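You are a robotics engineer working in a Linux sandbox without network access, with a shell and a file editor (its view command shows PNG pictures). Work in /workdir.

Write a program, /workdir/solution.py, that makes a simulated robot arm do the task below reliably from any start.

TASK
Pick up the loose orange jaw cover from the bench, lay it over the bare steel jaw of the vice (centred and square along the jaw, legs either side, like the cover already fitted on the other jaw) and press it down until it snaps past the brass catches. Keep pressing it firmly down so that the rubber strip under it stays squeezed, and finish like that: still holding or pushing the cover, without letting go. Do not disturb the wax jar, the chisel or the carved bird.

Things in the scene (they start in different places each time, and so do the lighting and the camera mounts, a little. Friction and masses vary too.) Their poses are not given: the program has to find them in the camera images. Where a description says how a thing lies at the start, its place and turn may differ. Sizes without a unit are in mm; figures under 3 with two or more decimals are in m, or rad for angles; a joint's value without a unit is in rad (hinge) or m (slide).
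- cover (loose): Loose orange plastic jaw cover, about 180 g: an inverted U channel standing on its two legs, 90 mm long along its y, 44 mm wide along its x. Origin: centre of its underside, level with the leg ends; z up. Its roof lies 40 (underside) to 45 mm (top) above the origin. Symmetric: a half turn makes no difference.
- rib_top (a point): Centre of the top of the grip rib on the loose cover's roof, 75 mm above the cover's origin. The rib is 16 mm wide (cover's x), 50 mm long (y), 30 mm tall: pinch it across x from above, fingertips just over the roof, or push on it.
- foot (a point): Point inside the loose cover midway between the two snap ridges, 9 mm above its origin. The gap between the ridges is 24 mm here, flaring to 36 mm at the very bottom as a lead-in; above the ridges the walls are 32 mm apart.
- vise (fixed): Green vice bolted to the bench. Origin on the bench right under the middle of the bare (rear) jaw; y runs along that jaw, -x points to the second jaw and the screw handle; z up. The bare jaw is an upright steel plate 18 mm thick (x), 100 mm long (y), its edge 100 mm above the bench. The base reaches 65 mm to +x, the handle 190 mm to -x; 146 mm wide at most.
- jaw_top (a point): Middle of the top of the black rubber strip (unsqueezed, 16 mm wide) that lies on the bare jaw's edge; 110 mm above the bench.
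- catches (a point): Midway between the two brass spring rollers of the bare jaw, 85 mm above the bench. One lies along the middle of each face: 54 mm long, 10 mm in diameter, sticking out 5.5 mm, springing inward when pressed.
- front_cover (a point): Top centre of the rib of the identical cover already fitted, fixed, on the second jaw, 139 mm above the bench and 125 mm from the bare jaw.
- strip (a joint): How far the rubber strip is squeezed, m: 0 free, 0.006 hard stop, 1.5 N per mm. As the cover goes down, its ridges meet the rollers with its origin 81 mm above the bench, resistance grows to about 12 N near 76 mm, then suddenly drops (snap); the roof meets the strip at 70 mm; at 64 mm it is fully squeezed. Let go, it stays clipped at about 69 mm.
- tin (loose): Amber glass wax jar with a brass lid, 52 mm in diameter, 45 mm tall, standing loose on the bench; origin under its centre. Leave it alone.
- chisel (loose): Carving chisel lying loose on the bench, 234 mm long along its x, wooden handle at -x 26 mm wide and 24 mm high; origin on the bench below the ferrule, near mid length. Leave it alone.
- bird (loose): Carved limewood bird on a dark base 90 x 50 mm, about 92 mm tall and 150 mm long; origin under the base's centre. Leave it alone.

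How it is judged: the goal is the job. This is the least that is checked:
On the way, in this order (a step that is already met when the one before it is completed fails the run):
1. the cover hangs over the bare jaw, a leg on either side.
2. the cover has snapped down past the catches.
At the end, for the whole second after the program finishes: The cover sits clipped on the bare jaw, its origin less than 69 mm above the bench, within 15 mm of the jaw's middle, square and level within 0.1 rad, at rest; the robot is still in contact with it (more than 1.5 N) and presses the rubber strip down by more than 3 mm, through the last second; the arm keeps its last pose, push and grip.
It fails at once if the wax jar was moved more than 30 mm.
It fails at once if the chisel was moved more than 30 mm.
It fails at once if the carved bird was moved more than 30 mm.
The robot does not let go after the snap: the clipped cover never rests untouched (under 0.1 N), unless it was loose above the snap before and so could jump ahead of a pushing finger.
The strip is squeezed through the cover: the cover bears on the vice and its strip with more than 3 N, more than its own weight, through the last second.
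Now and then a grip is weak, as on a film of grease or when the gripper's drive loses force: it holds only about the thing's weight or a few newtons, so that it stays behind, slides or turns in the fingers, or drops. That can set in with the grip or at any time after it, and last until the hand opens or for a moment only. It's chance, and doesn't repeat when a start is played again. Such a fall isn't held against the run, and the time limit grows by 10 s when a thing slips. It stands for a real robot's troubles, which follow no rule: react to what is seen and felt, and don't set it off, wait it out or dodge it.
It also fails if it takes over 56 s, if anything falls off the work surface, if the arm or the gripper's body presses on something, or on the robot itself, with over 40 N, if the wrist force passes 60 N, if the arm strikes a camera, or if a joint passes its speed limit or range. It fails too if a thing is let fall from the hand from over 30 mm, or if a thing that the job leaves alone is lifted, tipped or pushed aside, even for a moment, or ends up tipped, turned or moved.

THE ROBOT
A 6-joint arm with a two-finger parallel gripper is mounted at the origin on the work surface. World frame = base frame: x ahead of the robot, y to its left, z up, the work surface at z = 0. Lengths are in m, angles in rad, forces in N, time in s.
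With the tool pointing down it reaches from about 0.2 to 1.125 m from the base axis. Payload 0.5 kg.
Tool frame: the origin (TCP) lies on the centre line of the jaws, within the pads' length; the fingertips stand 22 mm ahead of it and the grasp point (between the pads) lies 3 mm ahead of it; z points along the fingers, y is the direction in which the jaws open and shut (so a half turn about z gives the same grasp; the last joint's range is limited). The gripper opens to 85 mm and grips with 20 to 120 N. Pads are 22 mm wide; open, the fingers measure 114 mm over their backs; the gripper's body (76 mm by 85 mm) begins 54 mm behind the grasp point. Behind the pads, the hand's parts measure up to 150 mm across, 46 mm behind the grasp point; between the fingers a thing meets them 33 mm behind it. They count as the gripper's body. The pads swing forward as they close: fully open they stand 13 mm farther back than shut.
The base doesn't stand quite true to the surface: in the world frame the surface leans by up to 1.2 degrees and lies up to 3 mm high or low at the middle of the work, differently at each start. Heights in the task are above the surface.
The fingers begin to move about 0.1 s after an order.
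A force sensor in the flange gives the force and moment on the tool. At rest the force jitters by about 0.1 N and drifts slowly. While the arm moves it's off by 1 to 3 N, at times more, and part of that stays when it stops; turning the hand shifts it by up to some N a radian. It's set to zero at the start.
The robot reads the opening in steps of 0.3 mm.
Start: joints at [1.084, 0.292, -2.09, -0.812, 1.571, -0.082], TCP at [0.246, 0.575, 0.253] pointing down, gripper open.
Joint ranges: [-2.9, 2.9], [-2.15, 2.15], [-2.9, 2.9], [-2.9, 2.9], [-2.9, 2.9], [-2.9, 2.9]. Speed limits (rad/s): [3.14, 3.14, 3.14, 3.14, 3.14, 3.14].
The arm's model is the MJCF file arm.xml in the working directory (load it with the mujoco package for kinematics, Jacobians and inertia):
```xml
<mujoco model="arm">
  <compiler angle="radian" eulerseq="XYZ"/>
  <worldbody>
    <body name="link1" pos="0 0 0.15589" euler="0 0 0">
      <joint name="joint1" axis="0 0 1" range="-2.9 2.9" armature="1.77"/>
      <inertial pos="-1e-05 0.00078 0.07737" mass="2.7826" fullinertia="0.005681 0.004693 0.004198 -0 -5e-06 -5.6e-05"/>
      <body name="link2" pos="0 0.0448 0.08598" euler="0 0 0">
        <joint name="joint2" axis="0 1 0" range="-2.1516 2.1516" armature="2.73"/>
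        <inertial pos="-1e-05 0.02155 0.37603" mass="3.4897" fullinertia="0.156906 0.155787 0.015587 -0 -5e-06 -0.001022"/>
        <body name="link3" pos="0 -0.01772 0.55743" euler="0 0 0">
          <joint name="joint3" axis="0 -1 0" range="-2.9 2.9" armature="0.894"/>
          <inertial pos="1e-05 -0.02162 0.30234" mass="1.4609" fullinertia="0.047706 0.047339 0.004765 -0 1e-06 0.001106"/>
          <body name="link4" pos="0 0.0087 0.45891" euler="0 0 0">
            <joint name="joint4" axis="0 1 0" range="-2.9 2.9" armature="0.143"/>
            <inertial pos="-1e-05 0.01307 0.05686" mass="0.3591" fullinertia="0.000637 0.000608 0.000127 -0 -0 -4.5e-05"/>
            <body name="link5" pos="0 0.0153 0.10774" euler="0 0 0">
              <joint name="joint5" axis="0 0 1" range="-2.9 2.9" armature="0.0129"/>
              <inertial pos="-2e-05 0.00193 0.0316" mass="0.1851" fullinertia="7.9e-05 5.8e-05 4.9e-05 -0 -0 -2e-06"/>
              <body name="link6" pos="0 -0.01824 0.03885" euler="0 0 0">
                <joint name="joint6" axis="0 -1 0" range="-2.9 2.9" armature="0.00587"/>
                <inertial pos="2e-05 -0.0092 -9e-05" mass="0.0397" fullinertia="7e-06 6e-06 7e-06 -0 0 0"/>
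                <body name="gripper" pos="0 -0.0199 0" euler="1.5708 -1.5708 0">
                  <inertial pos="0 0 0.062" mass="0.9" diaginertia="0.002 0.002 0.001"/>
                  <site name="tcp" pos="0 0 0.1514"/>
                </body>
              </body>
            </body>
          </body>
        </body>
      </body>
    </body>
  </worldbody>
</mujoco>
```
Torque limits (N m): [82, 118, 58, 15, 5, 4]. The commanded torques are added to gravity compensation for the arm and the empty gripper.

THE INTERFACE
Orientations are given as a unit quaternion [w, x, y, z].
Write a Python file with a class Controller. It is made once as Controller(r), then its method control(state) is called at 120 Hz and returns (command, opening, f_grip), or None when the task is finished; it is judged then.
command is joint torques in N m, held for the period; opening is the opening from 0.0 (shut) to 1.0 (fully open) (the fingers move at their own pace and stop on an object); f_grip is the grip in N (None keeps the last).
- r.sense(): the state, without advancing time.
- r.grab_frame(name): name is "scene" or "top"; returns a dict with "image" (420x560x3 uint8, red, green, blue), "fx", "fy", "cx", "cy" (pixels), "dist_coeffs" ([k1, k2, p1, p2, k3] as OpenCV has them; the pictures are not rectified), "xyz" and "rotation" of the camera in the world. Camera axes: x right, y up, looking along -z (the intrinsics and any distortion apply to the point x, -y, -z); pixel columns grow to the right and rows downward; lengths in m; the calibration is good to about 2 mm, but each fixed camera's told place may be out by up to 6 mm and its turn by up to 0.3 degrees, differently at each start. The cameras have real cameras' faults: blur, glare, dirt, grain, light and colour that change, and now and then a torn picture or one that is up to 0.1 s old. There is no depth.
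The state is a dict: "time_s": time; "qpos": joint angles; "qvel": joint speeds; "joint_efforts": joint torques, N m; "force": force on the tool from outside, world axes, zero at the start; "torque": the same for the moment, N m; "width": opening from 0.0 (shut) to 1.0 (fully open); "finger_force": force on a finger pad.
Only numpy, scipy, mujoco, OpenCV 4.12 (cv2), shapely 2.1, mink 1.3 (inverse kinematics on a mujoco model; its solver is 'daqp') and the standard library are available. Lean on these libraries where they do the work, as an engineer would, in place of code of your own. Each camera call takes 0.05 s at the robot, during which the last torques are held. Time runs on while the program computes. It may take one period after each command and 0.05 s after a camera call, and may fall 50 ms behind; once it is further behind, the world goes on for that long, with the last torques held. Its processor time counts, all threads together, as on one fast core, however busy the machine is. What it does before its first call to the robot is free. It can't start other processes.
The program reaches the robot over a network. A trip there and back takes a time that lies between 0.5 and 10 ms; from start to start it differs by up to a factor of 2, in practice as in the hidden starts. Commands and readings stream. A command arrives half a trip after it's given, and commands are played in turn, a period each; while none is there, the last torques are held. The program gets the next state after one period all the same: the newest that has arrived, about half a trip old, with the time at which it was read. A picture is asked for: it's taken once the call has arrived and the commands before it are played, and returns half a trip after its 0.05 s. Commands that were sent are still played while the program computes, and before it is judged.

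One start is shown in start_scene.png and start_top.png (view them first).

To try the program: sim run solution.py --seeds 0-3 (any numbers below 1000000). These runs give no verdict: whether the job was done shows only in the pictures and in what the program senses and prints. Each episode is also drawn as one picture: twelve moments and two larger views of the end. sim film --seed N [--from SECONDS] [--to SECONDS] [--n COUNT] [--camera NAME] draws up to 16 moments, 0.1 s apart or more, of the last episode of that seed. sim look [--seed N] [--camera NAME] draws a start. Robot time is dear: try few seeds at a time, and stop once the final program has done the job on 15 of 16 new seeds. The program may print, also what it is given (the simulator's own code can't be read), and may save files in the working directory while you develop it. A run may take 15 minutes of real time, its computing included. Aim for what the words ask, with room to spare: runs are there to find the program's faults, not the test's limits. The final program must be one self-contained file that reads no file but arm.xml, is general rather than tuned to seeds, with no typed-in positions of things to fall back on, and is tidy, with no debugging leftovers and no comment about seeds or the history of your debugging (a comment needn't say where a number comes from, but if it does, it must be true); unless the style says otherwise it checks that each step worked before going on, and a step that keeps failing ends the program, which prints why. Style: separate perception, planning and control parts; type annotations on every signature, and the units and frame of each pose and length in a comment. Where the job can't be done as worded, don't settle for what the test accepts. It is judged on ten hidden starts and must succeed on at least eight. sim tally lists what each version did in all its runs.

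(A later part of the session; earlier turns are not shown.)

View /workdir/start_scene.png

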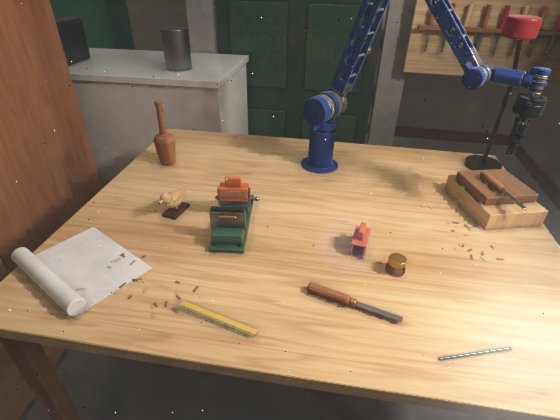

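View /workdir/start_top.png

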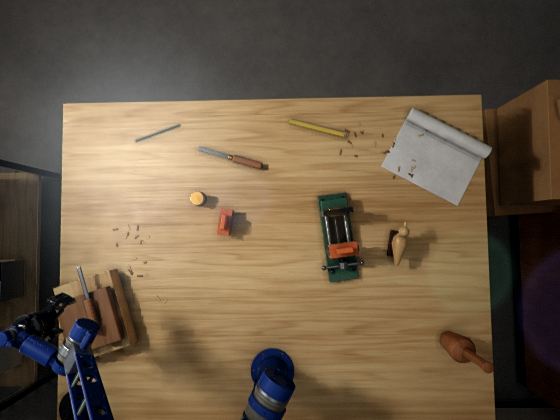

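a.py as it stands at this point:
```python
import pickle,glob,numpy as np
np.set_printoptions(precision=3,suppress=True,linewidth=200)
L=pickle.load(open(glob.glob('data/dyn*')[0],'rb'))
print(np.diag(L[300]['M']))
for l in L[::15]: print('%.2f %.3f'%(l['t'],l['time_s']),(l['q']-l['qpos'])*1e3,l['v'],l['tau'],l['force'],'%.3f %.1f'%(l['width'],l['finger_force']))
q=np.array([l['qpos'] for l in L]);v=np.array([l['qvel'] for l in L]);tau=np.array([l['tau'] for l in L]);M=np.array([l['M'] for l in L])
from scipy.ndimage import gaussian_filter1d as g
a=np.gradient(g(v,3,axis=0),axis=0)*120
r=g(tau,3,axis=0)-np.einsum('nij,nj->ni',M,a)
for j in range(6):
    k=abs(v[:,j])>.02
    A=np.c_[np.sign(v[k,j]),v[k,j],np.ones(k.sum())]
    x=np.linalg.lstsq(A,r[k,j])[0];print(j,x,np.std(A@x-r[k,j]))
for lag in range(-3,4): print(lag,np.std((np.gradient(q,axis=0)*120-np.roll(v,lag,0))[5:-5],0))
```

```bash
cd /workdir; cat > solution.py <<'E'
"""Clip the loose jaw cover onto the vice's bare jaw and keep pressing it.

Parts: geometry, perception (box models fitted to the pictures, and a survey that merges the
fits), planning (hand poses), control (joint servo, moves, force-guided pushes) and the task.

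Units are m, rad, s and N, and poses and points are in the world frame, unless a comment says
otherwise. The "hand" frame has its origin at the TCP, x along the jaws' travel and z pointing
back along the fingers, so that a cover held by its rib has the same axes as the hand.
"""
from __future__ import annotations

import itertools
from dataclasses import dataclass
from typing import Any, Callable, Generator, Sequence

import cv2
import mink
import mujoco
import numpy as np
from scipy.optimize import least_squares
from scipy.spatial.transform import Rotation

Array = np.ndarray
Steps = Generator[None, None, Any]  # a behaviour; it yields once per control period

cv2.setNumThreads(1)


class StepFailed(Exception):
    """A step did not work; it may be tried again."""


# ======================================================================================
# Geometry
# ======================================================================================

UP = np.array([0.0, 0.0, 1.0])

# Cover, m, in its own frame.
RIB_WIDTH = 0.016
ROOF_TOP = 0.045
# Heights above the bench, m, of the cover's origin while it goes onto the jaw.
LEGS_AT_STRIP = 0.110
ON_CATCHES = 0.081
CLIPPED = 0.069
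SEATED = 0.064
# Centre of the fitted cover's roof, m, vice frame.
FITTED_ROOF = np.array([-0.125, 0.0, 0.109])
# Gripper, m, hand frame.
FULL_OPENING = 0.085
FINGERTIP = 0.022  # below the TCP
PINCH = np.array([0.0, 0.0, -0.010])  # a loosely held cover turns about this point


def turn(rotvec: Sequence[float] | Array) -> Array:
    """Rotation matrix of a rotation vector (rad)."""
    return cv2.Rodrigues(np.asarray(rotvec, float))[0]


def wrap(angle: float, period: float) -> float:
    """The angle equal to `angle` modulo `period` that is nearest zero (rad)."""
    return (angle + period / 2) % period - period / 2


@dataclass(frozen=True)
class Pose:
    """A frame within a parent frame: origin p (m) and axes R (columns)."""

    p: Array
    R: Array

    @staticmethod
    def upright(p: Sequence[float] | Array, yaw: float) -> Pose:
        return Pose(np.array(p, float), turn(yaw * UP))

    @property
    def yaw(self) -> float:
        """Turn about the vertical (rad), read from the frame's y axis."""
        return float(np.arctan2(-self.R[0, 1], self.R[1, 1]))

    def apply(self, points: Sequence[float] | Array) -> Array:
        return np.asarray(points) @ self.R.T + self.p

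    def __matmul__(self, other: Pose) -> Pose:
        return Pose(self.apply(other.p), self.R @ other.R)

    def inverse(self) -> Pose:
        return Pose(-self.R.T @ self.p, self.R.T)

    def shifted(self, offset: Array) -> Pose:
        """Moved by `offset` (m, parent frame)."""
        return Pose(self.p + offset, self.R)

    def twisted(self, twist: Array, pivot: Array) -> Pose:
        """Moved by `twist` (m and rad, parent axes), turning about `pivot` (m, own frame)."""
        R = turn(twist[3:]) @ self.R
        return Pose(self.apply(pivot) + twist[:3] - R @ pivot, R)


# ======================================================================================
# Perception
# ======================================================================================

class Model:
    """A thing made of boxes."""

    # Corners of a box's faces: low and high side of x, of y and of z.
    QUADS = np.array([[0, 1, 3, 2], [4, 5, 7, 6], [0, 1, 5, 4],
                      [2, 3, 7, 6], [0, 2, 6, 4], [1, 3, 7, 5]])

    def __init__(self, boxes: Sequence[Sequence[float]], centre: Sequence[float]) -> None:
        """Each box is x0, x1, y0, y1, z0, z1 (mm, own frame) and how much redder than the
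        bench it is (-1 to 1). `centre` (mm, own frame) is the point that a fit locates."""
        table = np.array(boxes, float)
        self.bounds = table[:, :6].reshape(-1, 3, 2) / 1000
        self.redness = table[:, 6]
        self.corners = np.array([c for box in self.bounds for c in itertools.product(*box)])
        self.centre = np.array(centre) / 1000

    def faces(self, eye: Array) -> Array:
        """Corner indices of the faces turned to `eye` (m, own frame), hindmost first."""
        low, high = self.bounds[..., 0], self.bounds[..., 1]
        below = high[:, None] <= low[None] + 1e-9
        hides = ((below & (eye < low)) | (below.transpose(1, 0, 2) & (eye > high))).any(2)
        hides &= ~hides.T
        left, faces = list(range(len(low))), []
        while left:
            box = left.pop(int(np.argmin(hides[np.ix_(left, left)].sum(1))))
            facing = np.column_stack([eye < low[box], eye > high[box]]).ravel()
            faces.extend(8 * box + self.QUADS[facing])
        return np.array(faces)


# Sizes that the task does not give were measured in the pictures.
COVER_BOXES = [
    (-22, -16, -45, 45, 0, 40, 1), (16, 22, -45, 45, 0, 40, 1),  # legs
    (-22.5, -22, -39, 39, 16, 40, 0.3), (22, 22.5, -39, 39, 16, 40, 0.3),  # tan facings
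    (-22, 22, -45, 45, 40, 45, 1),  # roof
    (-8, 8, -25, 25, 45, 75, 1),  # rib
]
COVER = Model(COVER_BOXES, (0, 0, 35))
VICE = Model(
    [(x0 - 125, x1 - 125, y0, y1, z0 + 64, z1 + 64, red)  # fitted cover
     for x0, x1, y0, y1, z0, z1, red in COVER_BOXES] + [
        (-235, 65, -50, 50, 0, 14, -1),  # base
        (-9, 46, -44, 44, 14, 40, -1), (9, 46, -44, 44, 40, 47, -1),  # rear block
        (-9, 9, -50, 50, 40, 100, -0.6), (-8, 8, -48, 48, 100, 110, -0.6),  # bare jaw, strip
        (9, 14, -27, 27, 81, 89, 0), (-14, -9, -27, 27, 81, 89, 0),  # catches
        (-150, -105, -44, 44, 14, 44, -1), (-134, -116, -50, 50, 44, 104, -0.6),  # second jaw
        (-105, -9, -27, 27, 14, 20, -0.6),  # slideway
        (-105, -9, 27, 38, 24, 34, -0.6), (-105, -9, -38, -27, 24, 34, -0.6),  # guide rods
        (-181, -173, -70, 70, 36, 44, -0.6),  # handle
    ], (-50, 0, 70))
# Room taken up by the closed fingers and the hand above them, hand frame.
HAND = Model([(-20, 20, -14, 14, -23, 10, 0), (-45, 45, -20, 20, 10, 45, 0),
              (-65, 65, -40, 40, 45, 120, 0)], (0, 0, 0))


class View:
    """One camera's picture, the median of three frames, and its told calibration."""

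    def __init__(self, frames: Sequence[dict[str, Any]]) -> None:
        frame = frames[0]
        self.K = np.array([[frame["fx"], 0, frame["cx"]], [0, frame["fy"], frame["cy"]], [0, 0, 1]])
        self.distortion = np.asarray(frame["dist_coeffs"], float)
        axes = Rotation.from_quat(np.roll(frame["rotation"], -1)).as_matrix()
        self.pose = Pose(np.asarray(frame["xyz"], float), axes * [1, -1, -1])  # OpenCV's axes
        a, b, c = (np.ascontiguousarray(f["image"]) for f in frames)
        median = cv2.max(cv2.min(a, b), cv2.min(cv2.max(a, b), c))
        self.image = cv2.GaussianBlur(median.astype(np.float32), (0, 0), 0.5)
        # Log of red over green, less that of the surroundings: it hardly depends on the light.
        ratio = np.log((self.image[..., 0] + 10) / (self.image[..., 1] + 10))
        coarse = cv2.resize(ratio, None, fx=0.25, fy=0.25, interpolation=cv2.INTER_AREA)
        around = cv2.medianBlur(np.clip(coarse * 128 + 100, 0, 255).astype(np.uint8), 21)
        self.redness = ratio - (cv2.resize(around.astype(np.float32), ratio.shape[::-1]) - 100) / 128

    def project(self, points: Array) -> Array:
        """Pixels (column, row) of world points (m)."""
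        local = self.pose.inverse().apply(np.reshape(points, (-1, 3)))
        return cv2.projectPoints(local, np.zeros(3), np.zeros(3), self.K, self.distortion)[0][:, 0]

    def at_height(self, pixel: Array, z: float) -> Array:
        """The world point (m) at height z that shows at `pixel`."""
        xy = cv2.undistortPoints(np.reshape(pixel, (1, 1, 2)).astype(float), self.K, self.distortion)
        ray = self.pose.R @ np.append(xy.ravel(), 1)
        return self.pose.p + ray * (z - self.pose.p[2]) / ray[2]


class Patch:
    """The part of a view around a model, into which models can be drawn."""

    OVERSAMPLING = 5
    BLUR = 0.7  # px

    def __init__(self, view: View, model: Model, pose: Pose, margin: int) -> None:
        self.view, self.model = view, model
        pixels = view.project(pose.apply(model.corners))
        size = np.array(view.redness.shape[::-1])
        self.low = np.clip(pixels.min(0).astype(int) - margin, 0, size - 2)  # px
        self.high = np.clip(pixels.max(0).astype(int) + margin + 1, self.low + 2, size)  # px
        self.width, self.height = (int(n) for n in self.high - self.low)
        self.faces = model.faces(pose.inverse().apply(view.pose.p))

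    def crop(self, image: Array) -> Array:
        return image[self.low[1]:self.high[1], self.low[0]:self.high[0]]

    def labels(self, corners: Array, faces: Array, scale: int) -> Array:
        """Face numbers (0: none) on a grid `scale` times finer; `corners` are world points (m)."""
        points = np.round(((self.view.project(corners) - self.low + 0.5) * scale - 0.5) * 16)
        image = np.zeros((self.height * scale, self.width * scale), np.uint8)
        for number, quad in enumerate(points.astype(np.int32)[faces], 1):
            cv2.fillConvexPoly(image, quad, number, cv2.LINE_8, 4)
        return image

    def paint(self, pose: Pose, palette: Array) -> Array:
        """The model drawn with one row of `palette` for the background and one for each face."""
        labels = self.labels(pose.apply(self.model.corners), self.faces, self.OVERSAMPLING)
        fine = np.take(palette.astype(np.float32), labels, axis=0)
        image = cv2.resize(fine, (self.width, self.height), interpolation=cv2.INTER_AREA)
        return cv2.GaussianBlur(image, (0, 0), self.BLUR)

    def coverage(self, pose: Pose) -> Array:
        """Each pixel's share of background (channel 0) and of each face."""
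        scale, count = self.OVERSAMPLING, len(self.faces) + 1
        labels = self.labels(pose.apply(self.model.corners), self.faces, scale)
        first = np.arange(self.height * self.width).reshape(self.height, 1, self.width, 1) * count
        bins = first + labels.reshape(self.height, scale, self.width, scale)
        shares = np.bincount(bins.ravel(), minlength=first.size * count) / scale ** 2
        shares = shares.astype(np.float32).reshape(self.height, self.width, count)
        return cv2.GaussianBlur(shares, (0, 0), self.BLUR)

    def clear_of(self, hand: Pose | None) -> Array:
        """Mask of the pixels that the hand does not hide."""
        if hand is None:
            return np.ones((self.height, self.width), bool)
        faces = HAND.faces(hand.inverse().apply(self.view.pose.p))
        return self.labels(hand.apply(HAND.corners), faces, 1) == 0


@dataclass(frozen=True)
class Sighting:
    """A model's pose as one view shows it, with the camera's errors still in it."""

    view: View
    model: Model
    pose: Pose
    quality: float  # share of the contrast with the background that the model explains

    @property
    def pixel(self) -> Array:
        return self.view.project(self.pose.apply(self.model.centre))[0]

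    @property
    def noise(self) -> float:
        """Expected error of `pixel`, px."""
        return 0.15 + 3 * (1 - self.quality)


def match(view: View, model: Model, pose: Pose, reach: int,
          hand: Pose | None = None) -> tuple[float, Array]:
    """Correlate a model's pattern of redness with a view, up to `reach` px from `pose`.

    Returns the best correlation and the pixel at which it puts the model's centre."""
    patch = Patch(view, model, pose, margin=5)
    palette = np.append(0, model.redness[patch.faces[:, 0] // 8]).astype(np.float32)
    pattern = palette[patch.labels(pose.apply(model.corners), patch.faces, 2)]
    pattern = cv2.resize(pattern, (patch.width, patch.height), interpolation=cv2.INTER_AREA)
    window = cv2.getRectSubPix(view.redness, (patch.width + 2 * reach, patch.height + 2 * reach),
                               tuple((patch.low + patch.high - 1) / 2))
    mask = None if hand is None else patch.clear_of(hand).astype(np.uint8)
    scores = cv2.matchTemplate(window, cv2.GaussianBlur(pattern, (0, 0), 1), cv2.TM_CCOEFF_NORMED,
                               mask=mask)
    _, best, _, at = cv2.minMaxLoc(np.nan_to_num(scores, nan=0, posinf=0, neginf=0))
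    return best, view.project(pose.apply(model.centre))[0] + np.array(at) - reach


def fit(view: View, model: Model, pose: Pose, freedoms: Array, hand: Pose | None = None,
        backdrop: View | None = None) -> Sighting:
    """Refine a pose until the drawn model looks like the picture (robust Gauss-Newton).

    The faces' colours and the background are estimated along with the pose. `freedoms` are
    the twists (m and rad, world axes) along which it may move, each about a third of a pixel.
    `backdrop` is an earlier view that shows what lies behind the model."""
    patch = Patch(view, model, pose, margin=8)
    image, clear = patch.crop(view.image), patch.clear_of(hand)
    behind = np.ones_like(image) if backdrop is None else patch.crop(backdrop.image) + 10
    weights = np.ones(image.shape[:2])
    quality = 0.0
    for _ in range(16):
        shares = patch.coverage(pose)
        outside = shares[..., 0] > 0.97
        used = clear & (cv2.dilate((~outside).astype(np.uint8), np.ones((3, 3))) > 0)
        if used.sum() < 50:
            return Sighting(view, model, pose, 0.0)
        sums = np.dstack([image, behind]) * (outside & clear)[..., None]
        sums = cv2.GaussianBlur(sums, (0, 0), 2.5) + 0.01 * cv2.GaussianBlur(sums, (0, 0), 8)
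        background = (behind * sums[..., :3] / (sums[..., 3:] + 1e-9))[used]

        faces, weight = shares[used][:, 1:], weights[used][:, None]
        own = image[used] - shares[used][:, :1] * background
        mean = (own * weight).sum(0) / (faces * weight).sum()
        colours = mean + np.linalg.solve(faces.T @ (faces * weight) + 0.05 * np.eye(faces.shape[1]),
                                         (faces * weight).T @ (own - faces.sum(1)[:, None] * mean))
        colours = np.clip(colours, 0, 255)
        error = own - faces @ colours
        # Whitening plays down brightness, in which shadows and wood grain mostly show.
        spread = (error * weight).T @ error / weight.sum() + 4 * np.eye(3)
        whiten = np.linalg.inv(np.linalg.cholesky(spread)).T
        error = error @ whiten
        misfit = (error ** 2).sum(1)
        weights[used] = 1 / (1 + misfit / 6)
        contrast = (((image[used] - background) @ whiten) ** 2).sum(1)
        quality = 1 - float(weights[used] @ misfit / (weights[used] @ contrast + 1e-9))

        palette = np.vstack([[0, 0, 0, 1], np.pad(colours, ((0, 0), (0, 1)))])
        slopes = []
        for twist in freedoms:
            change = (patch.paint(pose.twisted(twist, model.centre), palette)
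                      - patch.paint(pose.twisted(-twist, model.centre), palette))[used] / 2
            slopes.append(((change[:, :3] + change[:, 3:] * background) @ whiten).ravel())
        weighted = np.array(slopes) * np.repeat(weights[used], 3)
        step = np.linalg.solve(weighted @ np.transpose(slopes) + 1e-3 * np.eye(len(slopes)),
                               weighted @ error.ravel())
        step = np.clip(1.6 * step, -3, 3)  # free colours make the plain step fall short
        pose = pose.twisted(step @ freedoms, model.centre)
        if np.abs(step).max() < 0.06:
            break
    return Sighting(view, model, pose, max(quality, 0.0))


SLIDING = np.array([[0.001, 0, 0, 0, 0, 0], [0, 0.001, 0, 0, 0, 0], [0, 0, 0, 0, 0, 0.02]])
MIN_CORRELATION = 0.68  # other things on the bench reach about 0.6
MIN_QUALITY = 0.6


def red_spots(views: Sequence[View], z: float) -> Array:
    """Points (m) at height z within reach at which the views show something red, reddest first."""
    x, y = np.meshgrid(np.arange(0.15, 1.0, 0.008), np.arange(-0.65, 0.65, 0.008))
    grid = np.dstack([x, y, np.full_like(x, z)])
    total = np.zeros(x.shape, np.float32)
    for view in views:
        pixels = view.project(grid).reshape(*x.shape, 2).astype(np.float32)
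        redness = cv2.GaussianBlur(np.clip(view.redness, 0, 0.6), (0, 0), 3)
        total += cv2.remap(redness, pixels, None, cv2.INTER_LINEAR)
    peaks = (total == cv2.dilate(total, np.ones((9, 9)))) & (total > 0)
    return grid[peaks][np.argsort(-total[peaks])]


def search(views: Sequence[View], model: Model,
           groups: Sequence[Sequence[Pose]]) -> list[Sighting] | None:
    """Fit the model in each view, starting from the guess that matches the views best.

    The groups of guesses are tried in turn until one holds a clear match."""
    best, starts = MIN_CORRELATION, None
    for guesses in groups:
        for guess in guesses:
            matches = [match(view, model, guess, reach=7) for view in views]
            score = float(np.mean([correlation for correlation, _ in matches]))
            if score > best:
                centre = guess.apply(model.centre)
                best, starts = score, [guess.shifted(view.at_height(pixel, centre[2]) - centre)
                                       for view, (_, pixel) in zip(views, matches)]
        if best > 0.8:
            break
    if starts is None:
        return None
    return [fit(view, model, start, SLIDING) for view, start in zip(views, starts)]


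def turned_about(spot: Array, anchor: Array, span: float) -> list[Pose]:
    """Upright poses over `span` (rad) of yaw with `anchor` (m, own frame) at `spot` (m)."""
    return [Pose.upright(spot - turn(yaw * UP) @ anchor, yaw)
            for yaw in np.arange(0, span, np.pi / 18)]


def find_vice(views: Sequence[View]) -> list[Sighting]:
    spots = red_spots(views, FITTED_ROOF[2])[:4]
    found = search(views, VICE, [turned_about(spot, FITTED_ROOF, 2 * np.pi) for spot in spots])
    if found is None:
        raise StepFailed("the vice is not to be seen")
    return found


def find_cover(views: Sequence[View], vice: Pose) -> list[Sighting]:
    fitted = vice.apply(FITTED_ROOF)
    spots = [spot for spot in red_spots(views, COVER.centre[2])
             if np.linalg.norm((spot - fitted)[:2]) > 0.06][:6]
    groups = [turned_about(spot, COVER.centre, np.pi) for spot in spots]
    on_jaw = [vice.shifted(height * UP) for height in (ON_CATCHES, CLIPPED)]
    found = search(views, COVER, [on_jaw] + groups)
    if found is None:
        raise StepFailed("the cover is not to be seen standing on the bench or on the jaw")
    return found


def track_cover(view: View, backdrop: View | None, expected: Pose, hand: Pose,
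                may_tip: bool) -> Sighting:
    """Fit the cover under the hand, near `expected`; it moves square to the line of sight."""
    centre = expected.apply(COVER.centre)
    sight = centre - view.pose.p
    right = np.cross(sight, UP) / np.linalg.norm(sight[:2])
    freedoms = [np.append(0.001 * right, np.zeros(3)), np.append(0.001 * UP, np.zeros(3))]
    if may_tip:
        freedoms.append(np.append(np.zeros(3), 0.02 * expected.R[:, 0]))
    pixel = view.project(centre)[0]
    per_mm = np.column_stack([view.project(centre + f[:3])[0] - pixel for f in freedoms[:2]])
    _, matched = match(view, COVER, expected, reach=8, hand=hand)
    offset = np.linalg.solve(per_mm, matched - pixel) @ np.array(freedoms)[:2, :3]
    fits = [fit(view, COVER, start, np.array(freedoms), hand, backdrop)
            for start in (expected, expected.shifted(offset))]
    best = max(fits, key=lambda sighting: sighting.quality)
    if best.quality < MIN_QUALITY:
        raise StepFailed("the cover is not to be seen under the hand")
    return best


def mean_yaw(sightings: Sequence[Sighting]) -> float:
    """Yaw (rad) of a thing; steeper and cleaner views count for more."""
    first = sightings[0].pose.yaw
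    return first + float(np.average(
        [wrap(s.pose.yaw - first, np.pi) for s in sightings],
        weights=[(s.view.pose.R[2, 2] / s.noise) ** 2 for s in sightings]))


def tip_angle(pose: Pose) -> float:
    """Turn (rad) of a nearly upright frame about its own x axis."""
    return float(np.arcsin(pose.R[2, 1]))


class Survey:
    """Least-squares estimate of the vice, the cover and the grip from all the sightings.

    The cameras' errors and the bench's height and lean are estimated too. Sightings of the
    cover between the fingers tie the cameras to the arm."""

    # Spread of each unknown before any sighting (m, rad).
    CAMERA = [0.0035] * 3 + [0.003] * 3  # shift and turn
    BENCH = [0.0025, 0.011, 0.011]  # height, and slope along x and y
    SPREAD = np.array(CAMERA * 2 + BENCH + [0.05] * 4 + [0.02, 0.02])

    def __init__(self, vice: Sequence[Sighting], cover: Sequence[Sighting]) -> None:
        """Both lists hold the scene camera's sighting, then the top camera's."""
        self._vice_guess = Pose.upright(vice[1].pose.p, mean_yaw(vice))
        self._cover_guess = Pose.upright(cover[1].pose.p, mean_yaw(cover))
        self.on_jaw = bool(self._cover_guess.p[2] > SEATED / 2)
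        self._grasp: Pose | None = None  # the hand when it closed
        self._tip = 0.0  # rad, how far the cover has turned in the fingers
        self._terms: list[tuple[int, Sighting, Callable[[], Pose]]] = []
        for camera in (0, 1):
            self._terms += [(camera, vice[camera], self.vice), (camera, cover[camera], self.cover)]
        self._fixed_terms = len(self._terms)
        self._x = np.zeros(len(self.SPREAD))
        self._solve()

    def _on_bench(self, guess: Pose, shift: Array, centre: Array) -> Pose:
        middle = (self._vice_guess.p + self._cover_guess.p) / 2
        rise = self._x[12] + self._x[13:15] @ (guess.apply(centre) - middle)[:2]
        return guess.shifted(np.append(shift, rise))

    def vice(self) -> Pose:
        return self._on_bench(self._vice_guess, self._x[15:17], VICE.centre)

    def cover(self) -> Pose:
        """The cover before it was gripped."""
        free_height = self._x[19] if self.on_jaw else 0.0
        return self._on_bench(self._cover_guess, self._x[17:19], COVER.centre).shifted(free_height * UP)

    def _as_gripped(self) -> Pose:
        """The cover in the hand frame just after the fingers centred and squared it."""
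        return Pose(self._grasp.inverse().apply(self.cover().p) * [0, 1, 1], np.eye(3))

    @property
    def slide(self) -> float:
        """How far (m) the cover has slid out of the fingers since it was gripped."""
        return float(self._x[20])

    def in_hand(self) -> Pose:
        """The cover in the hand frame, as last seen."""
        gripped = self._as_gripped()
        return gripped.twisted(np.array([0, 0, -self.slide, self._tip, 0, 0]), PINCH - gripped.p)

    def apparent(self, pose: Pose, camera: int = 0) -> Pose:
        """Where a thing at `pose` seems to be, going by a camera's told calibration."""
        told = self._terms[2 * camera][1].view.pose
        true = told.twisted(self._x[6 * camera:6 * camera + 6], np.zeros(3))
        return told @ true.inverse() @ pose

    def note_grasp(self, hand: Pose) -> None:
        self._grasp = hand

    def add_gripped(self, sighting: Sighting) -> None:
        """Add the scene camera's sighting of the cover, gripped but not yet lifted."""
        self._terms.append((0, sighting, lambda: self._grasp @ self._as_gripped()))
        self._fixed_terms += 1
        self._solve()

    def add_carried(self, sighting: Sighting, hand: Pose) -> None:
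        """Add the scene camera's sighting of the carried cover, in place of an earlier one."""
        self._tip = tip_angle(hand.inverse() @ sighting.pose)
        self._terms[self._fixed_terms:] = [(0, sighting, lambda: hand @ self.in_hand())]
        self._solve()

    def _residuals(self, scaled: Array) -> Array:
        self._x = scaled * self.SPREAD
        misses = [(s.view.project(self.apparent(pose(), camera).apply(s.model.centre))[0] - s.pixel)
                  / s.noise for camera, s, pose in self._terms]
        return np.concatenate([scaled, *misses])

    def _solve(self) -> None:
        result = least_squares(self._residuals, self._x / self.SPREAD, method="lm", ftol=1e-3)
        self._x = result.x * self.SPREAD


# ======================================================================================
# Planning
# ======================================================================================

TIP_CLEARANCE = 0.005  # m, fingertips over the roof at the grasp
TRAVEL_HEIGHT = 0.20  # m, world z of the TCP while the hand is empty
CARRY_HEIGHT = 0.125  # m, the carried cover's origin above the bench
WRIST_RANGE = 2.7  # rad, the part of the last joint's range that plans may use


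def wrist_angle(pose: Pose, hand: Pose, joints: Array) -> float:
    """Roughly the last joint's angle (rad) with the hand at `pose`; `hand` goes with `joints`."""
    swing = np.arctan2(pose.p[1], pose.p[0]) - np.arctan2(hand.p[1], hand.p[0])
    return wrap(joints[5] + swing - (pose.yaw - hand.yaw), 2 * np.pi)


def half_turns(pose: Pose) -> tuple[Pose, Pose]:
    return pose, Pose(pose.p, pose.R @ turn(np.pi * UP))


def plan_yaws(cover: Pose, vice: Pose, hand: Pose, joints: Array) -> tuple[float, float]:
    """The hand's yaws (rad) at the grasp and on the jaw: within range, with the least turning."""
    def cost(pair: tuple[Pose, Pose]) -> float:
        pick, place = (wrist_angle(pose, hand, joints) for pose in pair)
        beyond = max(abs(pick), abs(place)) > WRIST_RANGE
        return 100 * beyond + abs(place - pick) + 0.3 * abs(pick - joints[5])

    pick, place = min(itertools.product(half_turns(cover), half_turns(vice)), key=cost)
    return pick.yaw, place.yaw


def grasp_pose(cover: Pose, yaw: float) -> Pose:
    """The hand pose that pinches the rib with the fingertips just over the roof."""
    return Pose.upright(cover.p + (ROOF_TOP + TIP_CLEARANCE + FINGERTIP) * UP, yaw)


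def over_jaw(survey: Survey, yaw: float, height: float) -> Pose:
    """The hand pose that holds the cover level and centred, its origin `height` (m) above the bench."""
    return Pose.upright(survey.vice().p + height * UP, yaw) @ survey.in_hand().inverse()


# ======================================================================================
# Control
# ======================================================================================

PERIOD = 1 / 120  # s
HAND_IN_TOOL = np.array([[0.0, 1, 0], [1, 0, 0], [0, 0, -1]])  # the hand's axes, tool frame


class Arm:
    """Joint servo that follows a hand pose, and the moves built on it."""

    STIFFNESS, DAMPING, INTEGRAL = 26.0 ** 2, 40.0, 5.0  # 1/s^2, 1/s, 1/s
    # Joint friction as measured in free motion: N m, and N m s/rad.
    DRY_FRICTION = np.array([4.5, 10.1, 3.6, 1.04, 0.31, 0.21])
    VISCOUS_FRICTION = np.array([4.4, 6.2, 1.4, 0.39, 0.22, 0.16])
    TORQUE_LIMIT = np.array([50.0, 60.0, 35.0, 10.0, 4.0, 3.0])  # N m, on top of gravity

    def __init__(self) -> None:
        self._model = mujoco.MjModel.from_xml_path("arm.xml")
        self._data = mujoco.MjData(self._model)
        self._reference = mink.Configuration(self._model)
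        self._task = mink.FrameTask("tcp", "site", position_cost=1.0, orientation_cost=0.3)
        self._limits = [mink.ConfigurationLimit(self._model),
                        mink.VelocityLimit(self._model, {f"joint{i}": 2.4 for i in range(1, 7)})]
        self._speed = np.zeros(6)  # rad/s, of the reference
        self._acceleration = np.zeros(6)  # rad/s^2, of the reference
        self._integral = np.zeros(6)  # N m
        self._raw_force = np.zeros(3)  # N, smoothed
        self._tare = np.zeros(3)  # N
        self.state: dict[str, Any] = {}
        self.hand = Pose(np.zeros(3), np.eye(3))  # measured
        self.target = self.hand  # commanded
        self.torque = np.zeros(6)  # N m
        self.opening = FULL_OPENING  # m
        self.push = 0.0  # N, downward force fed forward

    def read(self, state: dict[str, Any]) -> None:
        first, self.state = not self.state, state
        self._data.qpos[:] = state["qpos"]
        mujoco.mj_forward(self._model, self._data)
        tcp = self._data.site("tcp")
        self.hand = Pose(tcp.xpos.copy(), tcp.xmat.reshape(3, 3) @ HAND_IN_TOOL)
        self._raw_force += 0.3 * (np.asarray(state["force"]) - self._raw_force)
        if first:
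            self._restart()

    @property
    def force(self) -> Array:
        """Force on the tool (N, world axes) since the last tare."""
        return self._raw_force - self._tare

    @property
    def gap(self) -> float:
        """Distance between the pads, m."""
        return self.state["width"] * FULL_OPENING

    def tare(self) -> None:
        self._tare = self._raw_force.copy()

    def _restart(self) -> None:
        """Put the reference at rest where the arm is."""
        self._reference.update(np.array(self.state["qpos"]))
        self.target = self.hand
        self._speed[:] = self._acceleration[:] = self._integral[:] = 0

    def _push_torque(self) -> Array:
        jacobian = np.zeros((3, 6))
        mujoco.mj_jacSite(self._model, self._data, jacobian, None, self._model.site("tcp").id)
        return -self.push * jacobian[2]

    def follow(self, target: Pose) -> None:
        """Set this period's torque so that the hand follows `target`."""
        self.target = target
        error = self._reference.q - self.state["qpos"]
        self._task.set_target(mink.SE3.from_rotation_and_translation(
            mink.SO3.from_matrix(target.R @ HAND_IN_TOOL.T), target.p))
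        speed = mink.solve_ik(self._reference, [self._task], PERIOD, "daqp", 1e-8, limits=self._limits)
        self._reference.integrate_inplace(speed, PERIOD)
        self._acceleration += 0.5 * (np.clip((speed - self._speed) / PERIOD, -8, 8) - self._acceleration)
        self._speed = speed

        def inertia_times(vector: Array) -> Array:
            product = np.zeros(6)
            mujoco.mj_mulM(self._model, self._data, product, vector)
            return product

        spring = inertia_times(self.STIFFNESS * error)
        self._integral = np.clip(self._integral + self.INTEGRAL * PERIOD * spring,
                                 -self.DRY_FRICTION, self.DRY_FRICTION)
        friction = (0.8 * self.DRY_FRICTION * np.tanh((speed + 8 * error) / 0.008)
                    + self.VISCOUS_FRICTION * speed)
        torque = (inertia_times(self._acceleration + self.DAMPING * (speed - self.state["qvel"]))
                  + spring + self._integral + friction + self._push_torque())
        self.torque = np.clip(torque, -self.TORQUE_LIMIT, self.TORQUE_LIMIT)

    def hold(self, seconds: float) -> Steps:
        for _ in range(round(seconds / PERIOD)):
            self.follow(self.target)
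            yield

    def rest(self, seconds: float = 0.1) -> Steps:
        """Command only the push, so that joint friction holds the arm while no commands come."""
        for _ in range(round(seconds / PERIOD)):
            self.torque = self._push_torque()
            yield
        self._restart()

    def move(self, goal: Pose, speed: float, stop: Callable[[], bool] = bool) -> Steps:
        """Move straight to `goal` at a mean `speed` (m/s); return False if `stop` cut it short.

        The turn about the vertical goes the way that keeps the last joint within its range."""
        start, joints = self.target, self._reference.q
        spin = wrap(goal.yaw - start.yaw, 2 * np.pi)
        swing = np.arctan2(goal.p[1], goal.p[0]) - np.arctan2(start.p[1], start.p[0])
        spin += 2 * np.pi * round((joints[5] + swing - spin) / (2 * np.pi))
        tilt = Rotation.from_matrix((turn(spin * UP) @ start.R).T @ goal.R).as_rotvec()
        distance = float(np.linalg.norm(goal.p - start.p))
        duration = max(distance / speed, abs(spin - swing) / 1.1, float(np.linalg.norm(tilt)) / 0.7,
                       2.2 * np.sqrt(distance), 0.2)
        time, pace, stopping = 0.0, 1.0, False
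        while time < 1 and pace > 0:
            stopping = stopping or stop()
            pace -= stopping * PERIOD / min(speed, 0.25)  # slow moves can brake harder
            time = min(time + max(pace, 0) * PERIOD / duration, 1)
            share = time ** 3 * (10 - 15 * time + 6 * time ** 2)
            self.follow(Pose(start.p + share * (goal.p - start.p),
                             turn(share * spin * UP) @ start.R @ turn(share * tilt)))
            yield
        return not stopping

    def comply(self, velocity: Array, axis: Array) -> None:
        """Follow `velocity` (m/s) for a period, giving way to force along the unit vector `axis`."""
        load = float(self.force @ axis)
        give = np.clip(0.002 * (load - np.clip(load, -2, 2)), -0.015, 0.015)  # m/s
        self.follow(self.target.shifted((velocity + give * axis) * PERIOD))

    def press(self, force: float, lowest: float) -> Steps:
        """Go down, giving way across the jaws, until the tool meets `force` (N) steadily.

        Returns False if the TCP gets down to world z `lowest` (m) or takes too long."""
        steady, descent = 0.0, 0.0  # s, m/s
        for _ in range(round(8 / PERIOD)):
            shortfall = force - self.force[2]
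            descent += 0.2 * (np.clip(0.002 * shortfall, -0.03, 0.03) - descent)
            self.push = float(np.clip(self.push + 0.1 * (self.force[2] - self.push), 0, force))
            self.comply(-descent * UP, self.target.R[:, 0])
            yield
            steady = steady + PERIOD if abs(shortfall) < 2 else 0.0
            if steady > 0.25:
                return True
            if self.hand.p[2] < lowest:
                break
        return False


# ======================================================================================
# Task
# ======================================================================================

GRIP_FORCE = 70.0  # N
APPROACH_OPENING = 0.052  # m
PRESS_FORCE = 18.0  # N; the catches take about 12 N and the fully squeezed strip 9 N
ATTEMPTS = 4


class Job:
    """The sequence of steps, each checked before the next."""

    def __init__(self, robot: Any, arm: Arm) -> None:
        self.robot, self.arm = robot, arm
        self.vice_sightings: list[Sighting] | None = None
        self.backdrop: View | None = None  # the scene camera's view before the hand came in
        self.survey: Survey | None = None
        self.place_yaw = 0.0  # rad, of the hand on the jaw

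    def run(self) -> Steps:
        home = self.arm.hand
        for attempt in range(1, ATTEMPTS + 1):
            try:
                yield from self.locate()
                yield from self.grasp()
                if not self.survey.on_jaw:
                    yield from self.carry()
                    yield from self.straddle()
                yield from self.seat()
                return
            except StepFailed as failure:
                print(f"Attempt {attempt} failed: {failure}.")
                yield from self.withdraw(home)
        print("Giving up: no attempt worked.")

    def view(self, camera: str) -> View:
        return View([self.robot.grab_frame(camera) for _ in range(3)])

    def lost_cover(self) -> bool:
        return self.arm.gap < RIB_WIDTH - 0.004

    def track(self, expected: Pose, backdrop: View | None, may_tip: bool) -> Sighting:
        """Sight the cover near `expected` with the scene camera; the arm must be resting."""
        return track_cover(self.view("scene"), backdrop, self.survey.apparent(expected),
                           self.survey.apparent(self.arm.hand), may_tip)

    def locate(self) -> Steps:
        yield from self.arm.rest()
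        views = [self.view("scene"), self.view("top")]
        if self.vice_sightings is None:
            self.vice_sightings, self.backdrop = find_vice(views), views[0]
        cover = find_cover(views, self.vice_sightings[1].pose)
        self.survey = Survey(self.vice_sightings, cover)
        yield from self.arm.rest(0.05)

    def grasp(self) -> Steps:
        arm, survey = self.arm, self.survey
        yaw, self.place_yaw = plan_yaws(survey.cover(), survey.vice(), arm.hand, arm.state["qpos"])
        grasp = grasp_pose(survey.cover(), yaw)
        arm.opening = APPROACH_OPENING
        yield from arm.move(Pose(np.append(grasp.p[:2], TRAVEL_HEIGHT), grasp.R), 0.3)
        yield from arm.move(grasp.shifted(0.04 * UP), 0.15)
        yield from arm.hold(0.2)
        arm.tare()
        if not (yield from arm.move(grasp, 0.04, stop=lambda: arm.force[2] > 6)):
            if arm.hand.p[2] > grasp.p[2] + 0.008:
                raise StepFailed("the fingers met something on the way down to the rib")
            yield from arm.move(arm.hand.shifted(TIP_CLEARANCE * UP), 0.04)
        yield from arm.hold(0.15)
        arm.opening = 0.0
        for _ in range(round(0.8 / PERIOD)):
            arm.comply(np.zeros(3), UP)
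            yield
        if abs(arm.gap - RIB_WIDTH) > 0.004:
            raise StepFailed(f"the fingers closed to {arm.gap * 1000:.0f} mm, not on the rib")
        yield from arm.rest()
        survey.note_grasp(arm.hand)
        survey.add_gripped(self.track(arm.hand @ survey.in_hand(), None, may_tip=False))
        yield from arm.rest(0.05)

    def carry_to(self, goal: Pose, speed: float) -> Steps:
        if not (yield from self.arm.move(goal, speed, stop=self.lost_cover)) or self.lost_cover():
            raise StepFailed("the cover slipped out of the fingers")

    def check_grip(self, backdrop: View | None, may_tip: bool) -> Steps:
        """Measure how the cover now sits in the fingers."""
        yield from self.arm.hold(0.15)
        yield from self.arm.rest()
        hand = self.arm.hand
        self.survey.add_carried(self.track(hand @ self.survey.in_hand(), backdrop, may_tip), hand)
        yield from self.arm.rest(0.05)

    def carry(self) -> Steps:
        arm, survey = self.arm, self.survey
        grasp = arm.hand
        yield from self.carry_to(grasp.shifted(0.015 * UP), 0.05)
        yield from self.check_grip(None, may_tip=False)
        if survey.slide > 0.003:
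            yield from arm.move(grasp.shifted(survey.slide * UP), 0.05)
            raise StepFailed("the cover slid in the fingers when it was lifted")
        hover = over_jaw(survey, self.place_yaw, CARRY_HEIGHT)
        yield from self.carry_to(Pose(np.append(grasp.p[:2], hover.p[2]), grasp.R), 0.15)
        yield from self.carry_to(hover, 0.25)

    def straddle(self) -> Steps:
        """Lower the cover until its legs hang either side of the jaw."""
        arm, survey = self.arm, self.survey
        for sideways in (0.0, 0.005, -0.005):  # m, across the jaw
            yield from self.check_grip(self.backdrop, may_tip=True)
            offset = sideways * survey.vice().R[:, 0]
            hover = over_jaw(survey, self.place_yaw, LEGS_AT_STRIP + 0.008).shifted(offset)
            yield from self.carry_to(hover, 0.05)
            yield from arm.hold(0.2)
            arm.tare()
            depth = over_jaw(survey, self.place_yaw, ON_CATCHES + 0.010).p[2]
            while arm.hand.p[2] > depth and arm.force[2] < 6:
                arm.comply(-0.03 * UP, hover.R[:, 0])
                yield
            if arm.hand.p[2] <= depth:
                return
            yield from self.carry_to(over_jaw(survey, self.place_yaw, CARRY_HEIGHT), 0.05)
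        raise StepFailed("the cover's legs keep landing on the jaw")

    def seat(self) -> Steps:
        """Press the cover past the catches onto the strip, and check how it sits."""
        arm, survey = self.arm, self.survey
        seated = Pose.upright(survey.vice().p + SEATED * UP, self.place_yaw)
        lowest = seated.p[2] + ROOF_TOP + FINGERTIP - 0.010
        for force in (PRESS_FORCE, PRESS_FORCE + 4, PRESS_FORCE + 8):
            if not (yield from arm.press(force, lowest)):
                raise StepFailed("pressing down met no firm resistance")
            yield from arm.rest(0.2)
            seen = self.track(seated, self.backdrop, may_tip=True)
            off = survey.apparent(seated).inverse() @ seen.pose
            tip = tip_angle(off)
            yield from arm.rest(0.05)
            print(f"Pressing with {arm.force[2]:.1f} N; the cover is seen {off.p[2] * 1000:.1f} mm above "
                  f"its stop, {off.p[1] * 1000:.1f} mm off centre, tipped by {tip:.3f} rad.")
            if off.p[2] < 0.003 and abs(off.p[1]) < 0.006 and abs(tip) < 0.05 and arm.force[2] > 10:
                return
        raise StepFailed("the cover does not sit right on the jaw")

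    def withdraw(self, home: Pose) -> Steps:
        """Let go and take the hand out of the cameras' way."""
        arm = self.arm
        arm.push, arm.opening = 0.0, APPROACH_OPENING
        yield from arm.rest(0.5)
        height = max(TRAVEL_HEIGHT, arm.hand.p[2] + 0.04)
        yield from arm.move(Pose(np.append(arm.hand.p[:2], height), arm.hand.R), 0.15)
        yield from arm.move(home, 0.3)
        yield from arm.hold(0.1)


class Controller:
    def __init__(self, r: Any) -> None:
        self.arm = Arm()
        self.job = Job(r, self.arm)
        self.steps = self.job.run()

    def control(self, state: dict[str, Any]) -> tuple[Array, float, float] | None:
        self.arm.read(state)
        try:
            next(self.steps)
        except StopIteration:
            return None
        return self.arm.torque, self.arm.opening / FULL_OPENING, GRIP_FORCE
E
cat > t4.py <<'E'
from solution import *
import pickle,glob,time
np.set_printoptions(precision=1,suppress=True,linewidth=200)
for fn in sorted(glob.glob('data/s0*')):
    d=pickle.load(open(fn,'rb'));t=time.time()
    V=[View(d[c][:3]) for c in ('scene','top')]
    v=find_vice(V);c=find_cover(V,v[1].pose);t1=time.time();s=Survey(v,c)
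    r=s._residuals(s._x/s.SPREAD)
    print(fn[5:9],'%.2f %.2f'%(t1-t,time.time()-t1),s.vice().p*1e3,s.cover().p*1e3,np.degrees([x.pose.yaw for x in v+c]),np.array([x.quality*100 for x in v+c]),'chi %.1f'%(r@r),r[21:])
E
cat > loc.py <<'E'
import solution as S, mujoco, numpy as np, collections,time
np.set_printoptions(precision=2,suppress=True,linewidth=200)
for delay,fs in((1,1),(2,1),(2,.7),(2,1.4),(3,1)):
    m=mujoco.MjModel.from_xml_path('arm.xml');m.opt.gravity[:]=0;m.opt.timestep=1/960;m.opt.integrator=3
    m.dof_frictionloss[:]=S.Arm.DRY_FRICTION*fs;m.dof_damping[:]=S.Arm.VISCOUS_FRICTION;m.dof_solimp[:,:2]=.999;m.dof_solref[:,0]=.004
    d=mujoco.MjData(m);d.qpos[:]=[1.084,0.292,-2.09,-0.812,1.571,-0.082];a=S.Arm();rng=np.random.default_rng(0)
    def job():
        for p,y,v in(([.6,.2,.2],2,.3),([.6,.2,.11],2,.15),([.6,.2,.07],2,.04),([.6,.2,.2],2,.15),([.62,-.1,.2],1,.25),([.622,-.101,.193],1,.05)):
            g=S.Pose.upright(p,y);mx=0;n=0
            for _ in a.move(g,v): mx=max(mx,np.linalg.norm(a.hand.p-a.target.p));n+=1;yield
            yield from a.hold(.2);print(delay,fs,'T %.1f max %.1f'%(n/120,mx*1e3),(a.hand.p-g.p)*1e3,S.Rotation.from_matrix(a.hand.R@g.R.T).as_rotvec()*1e3,d.qvel,'q6 %.2f pred %.2f'%(d.qpos[5],S.wrist_angle(g,h0,q0)))
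            yield from a.rest()
    J=job();Q=collections.deque([np.zeros(6)]*delay);h0=None;T=[]
    while True:
        t=time.time();a.read(dict(qpos=d.qpos+rng.normal(0,2e-5,6),qvel=d.qvel+rng.normal(0,8e-4,6),force=np.zeros(3),width=1))
        if h0 is None:h0=a.hand;q0=d.qpos.copy();print(h0.yaw)
        try:next(J)
        except StopIteration:break
        T.append(time.time()-t);Q.append(a.torque);d.qfrc_applied[:]=Q.popleft();mujoco.mj_step(m,d,8)
    print(np.mean(T),np.max(T))
E
export OMP_NUM_THREADS=1; python t4.py; python loc.py
```

```text
s000 3.16 0.35 [674.8 -95.3  -0.9] [588.1 414.4   5. ] [-16.6 -16.6  17.2  16.2] [97.3 95.2 96.8 97.6] chi 6.6 [ 0.1 -0.  -0.1  0.3  0.1 -0.  -0.   0.2]
s001 1.93 0.26 [542.   79.8   1.3] [672.6 216.4  -2.4] [15.1 15.4 94.3 94.3] [98.2 98.2 96.6 98.3] chi 7.5 [ 0.3  0.3 -0.2 -0.5  0.4  0.2 -0.3 -0.4]
s002 2.49 0.27 [697.  -81.4  -1.2] [517.3 172.2   1.7] [-13.9 -14.   43.6  42.7] [97.5 97.7 96.4 93.3] chi 2.7 [-0.3 -0.2  0.3  0.3 -0.4 -0.1  0.5  0.3]
s003 2.05 0.26 [645.3 -84.6  -0.3] [643.9 202.2  -0.6] [ 2.9  2.8 77.5 76.8] [97.8 98.1 95.9 97.5] chi 0.6 [-0. -0. -0. -0. -0. -0. -0. -0.]
s004 2.80 0.22 [676.5   6.5   0.8] [664.3 251.2   0.1] [-14.2 -14.8 160.8 159.6] [97.6 97.8 97.2 97.4] chi 1.9 [ 0.4  0.1 -0.4  0.   0.5  0.  -0.5 -0. ]
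s005 1.91 0.19 [ 573.9 -100.    -1.3] [512.5 171.1   1.4] [ -6.9  -7.6 104.3 105.2] [97.5 97.3 94.8 97.4] chi 2.6 [ 0.4 -0.2 -0.5  0.3  0.4 -0.2 -0.4  0.2]
s006 1.99 0.24 [ 617.  -115.9   -0.7] [531.5 351.4   0.2] [ -3.9  -4.2 169.4 170.6] [97.8 97.1 96.5 93. ] chi 0.2 [ 0.  -0.  -0.1  0.   0.  -0.  -0.1  0. ]
s007 2.64 0.27 [630.6 -44.4  -1.4] [612.1 347.7   2.8] [-9.5 -9.3 72.9 73.6] [97.9 97.8 96.4 96.1] chi 2.9 [ 0.1 -0.1 -0.2  0.3  0.2 -0.1 -0.3  0.2]
s008 2.53 0.20 [638.8 -44.6  -0.8] [384.1 212.9  -1.2] [  9.8   9.8 132.  136.7] [97.3 98.1 96.1 95.9] chi 2.0 [ 0.2 -0.  -0.3 -0.1  0.3 -0.1 -0.4 -0.1]
s009 2.26 0.26 [ 555.5 -156.6    0.9] [505.3 304.6   0.3] [  9.6   9.4 172.7 178.3] [97.7 97.1 97.5 77.7] chi 1.0 [-0.1  0.   0.1  0.  -0.2  0.1  0.5  0.1]
s010 2.39 0.26 [617.6 -95.2  -1.3] [571.5 245.7   0.9] [-11.8 -12.2  56.5  54.6] [97.9 97.9 96.2 97.3] chi 1.0 [-0.  -0.1 -0.1  0.1 -0.  -0.1 -0.1  0.1]
s011 2.61 0.35 [ 587.1 -100.9    0.1] [422.6 289.4  -1.6] [-16.4 -15.9 157.1 159.1] [98.3 97.9 97.7 94.2] chi 2.1 [ 0.2  0.  -0.2 -0.1  0.3 -0.  -0.4 -0.1]
s012 2.22 0.24 [ 665.8 -106.     1.8] [560.9 356.6  -3.4] [-11.4 -11.3  44.5  43.2] [97.9 97.4 95.  95.7] chi 3.7 [-0.2  0.1  0.3 -0.3 -0.3  0.1  0.4 -0.2]
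s013 2.38 0.20 [ 558.4 -114.    -0.4] [516.1 323.5   1.4] [ -8.   -8.2 145.3 146. ] [98.2 97.1 96.8 95.8] chi 1.7 [-0.2 -0.   0.3  0.1 -0.3  0.   0.4  0.1]
s014 2.44 0.33 [664.6 -84.8   1.8] [449.3 227.8  -2.4] [12.  12.5 10.9 14. ] [97.1 97.5 95.4 96.5] chi 2.2 [ 0.2  0.2 -0.2 -0.3  0.3  0.1 -0.3 -0.2]
s015 2.33 0.28 [575.6  18.5  -1. ] [510.8 182.9  -0. ] [-15.4 -15.5  16.5  15.8] [97.8 97.5 97.1 97.4] chi 1.0 [ 0.  -0.3 -0.   0.3  0.  -0.2  0.   0.2]
s016 2.85 0.25 [656.1 -72.8  -0.4] [570.4 175.1  -1.8] [-5.3 -5.5 82.8 83.4] [97.6 96.7 92.1 95.3] chi 4.0 [-0.1  0.1  0.  -0.3 -0.2  0.1 -0.  -0.2]
s017 2.37 0.25 [ 660.1 -207.9   -2. ] [402.3 168.6  -0.2] [ -4.3  -4.5 128.1 129. ] [97.1 98.  95.3 97.7] chi 3.4 [ 0.1 -0.1  0.1 -0.   0.1 -0.1  0.1  0. ]
s018 1.98 0.17 [639.2 -53.3   1. ] [374.  229.7  -2.2] [-14.8 -14.2  24.8  25.9] [97.8 97.7 97.1 92.9] chi 1.4 [ 0.   0.1 -0.1 -0.2  0.1  0.1 -0.1 -0.2]
s019 1.91 0.23 [650.6 -25.5   0.5] [424.6 381.8   1.2] [-15.  -14.8 146.6 144.9] [98.  97.7 97.6 92.1] chi 1.3 [ 0.1  0.  -0.1  0.1  0.2 -0.  -0.2  0.1]
-0.4048046910133576
1 1 T 2.8 max 6.3 [ 1.21 -5.84  0.18] [10.45  1.77 40.09] [-0.  0.  0.  0.  0. -0.] q6 2.90 pred 2.95
1 1 T 0.7 max 6.0 [ 1.37 -5.84  0.26] [10.29  2.74 40.23] [-0.  0. -0. -0.  0. -0.] q6 2.90 pred 2.95
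1 1 T 1.0 max 6.0 [ 1.49 -5.8   0.17] [10.44  2.47 40.3 ] [-0.  0. -0. -0.  0. -0.] q6 2.90 pred 2.95
1 1 T 0.9 max 6.0 [ 1.25 -5.83 -0.27] [10.45  2.44 40.37] [-0. -0.  0.  0.  0. -0.] q6 2.90 pred 2.95
1 1 T 5.2 max 1.3 [-0.12  0.08  0.08] [-0.75 -0.2  -0.35] [-0.  0.  0.  0.  0. -0.] q6 -2.81 pred -2.81
1 1 T 0.2 max 1.0 [-0.35  0.28 -0.4 ] [-0.37  1.35 -0.94] [-0. -0.  0. -0.  0. -0.] q6 -2.81 pred -2.81
0.0010179839235671022 0.005613565444946289
-0.4048046910133576
2 1 T 2.8 max 6.4 [ 1.2  -5.85  0.19] [10.39  1.75 40.13] [-0.    0.    0.    0.    0.01 -0.  ] q6 2.90 pred 2.95
2 1 T 0.7 max 6.0 [ 1.35 -5.83  0.05] [10.27  2.93 40.24] [-0.  0. -0. -0.  0. -0.] q6 2.90 pred 2.95
2 1 T 1.0 max 6.0 [ 1.53 -5.78  0.2 ] [10.39  2.35 40.29] [-0.  0. -0. -0.  0. -0.] q6 2.90 pred 2.95
2 1 T 0.9 max 6.0 [ 1.27 -5.84 -0.35] [10.45  2.44 40.32] [-0. -0.  0.  0.  0. -0.] q6 2.90 pred 2.95
2 1 T 5.2 max 1.3 [-0.08  0.08  0.11] [-0.74 -0.3  -0.35] [-0.  0.  0.  0.  0. -0.] q6 -2.81 pred -2.81
2 1 T 0.2 max 1.4 [-0.17  0.17 -0.3 ] [-0.51  0.37 -1.01] [-0. -0.  0.  0.  0. -0.] q6 -2.81 pred -2.81
0.0009519525630745345 0.004652261734008789
-0.4048046910133576
2 0.7 T 2.8 max 5.8 [ 1.16 -5.72  0.19] [11.21  2.   41.14] [-0.  0.  0.  0.  0.  0.] q6 2.90 pred 2.95
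2 0.7 T 0.7 max 5.9 [ 1.29 -5.68  0.04] [10.98  3.14 40.37] [-0.  0. -0. -0.  0. -0.] q6 2.90 pred 2.95
2 0.7 T 1.0 max 5.9 [ 1.49 -5.63  0.19] [11.11  2.5  40.7 ] [-0.  0. -0. -0.  0.  0.] q6 2.90 pred 2.95
2 0.7 T 0.9 max 5.8 [ 1.23 -5.69 -0.35] [11.16  2.59 40.68] [-0. -0.  0.  0.  0.  0.] q6 2.90 pred 2.95
2 0.7 T 5.2 max 1.1 [-0.07  0.15  0.11] [-0.34 -0.39 -0.36] [-0.  0.  0.  0.  0. -0.] q6 -2.81 pred -2.81
2 0.7 T 0.2 max 1.3 [-0.11 -0.13  0.06] [-0.22 -0.09  0.9 ] [0. 0. 0. 0. 0. 0.] q6 -2.81 pred -2.81
0.0009898113078144655 0.0046825408935546875
-0.4048046910133576
2 1.4 T 2.8 max 7.6 [ 1.24 -5.93  0.21] [ 9.65  1.36 39.92] [-0.    0.    0.    0.    0.02 -0.  ] q6 2.90 pred 2.95
2 1.4 T 0.7 max 6.1 [ 1.4  -5.88  0.06] [ 9.66  2.72 40.09] [-0.  0. -0. -0.  0. -0.] q6 2.90 pred 2.95
2 1.4 T 1.0 max 6.1 [ 1.55 -5.85  0.19] [ 9.76  2.23 40.17] [-0.  0. -0. -0.  0. -0.] q6 2.90 pred 2.95
2 1.4 T 0.9 max 6.1 [ 1.28 -5.91 -0.36] [ 9.83  2.3  40.21] [-0. -0.  0.  0.  0. -0.] q6 2.90 pred 2.95
2 1.4 T 5.2 max 2.1 [-0.11 -0.    0.15] [-1.21 -0.24 -0.33] [-0.  0.  0.  0.  0. -0.] q6 -2.81 pred -2.81
2 1.4 T 0.2 max 1.8 [-0.48  0.34 -0.49] [-0.59  2.04 -0.71] [-0. -0.  0. -0.  0. -0.] q6 -2.81 pred -2.81
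0.0009378803149113557 0.005463600158691406
-0.4048046910133576
3 1 T 2.8 max 8.0 [ 1.13 -5.47  0.  ] [13.41  2.68 39.82] [ 0.  0.  0.  0. -0. -0.] q6 2.90 pred 2.95
3 1 T 0.7 max 5.9 [ 0.97 -5.55 -0.14] [13.13  3.96 39.9 ] [ 0.  0.  0. -0. -0. -0.] q6 2.90 pred 2.95
3 1 T 1.0 max 5.7 [ 1.47 -5.42 -0.03] [13.28  3.02 39.98] [ 0. -0. -0. -0. -0. -0.] q6 2.90 pred 2.95
3 1 T 0.9 max 5.8 [ 1.09 -5.53 -0.23] [13.25  3.33 39.98] [ 0. -0.  0.  0. -0. -0.] q6 2.90 pred 2.95
3 1 T 5.2 max 1.6 [-0.08  0.16  0.13] [-0.48 -0.37 -0.29] [-0.  0.  0.  0.  0. -0.] q6 -2.81 pred -2.81
3 1 T 0.2 max 3.0 [-0.02  0.01  1.33] [-0.94 -2.43 -1.27] [-0.    0.06  0.    0.    0.   -0.  ] q6 -2.81 pred -2.81
0.0010006649844740046 0.004393815994262695
```

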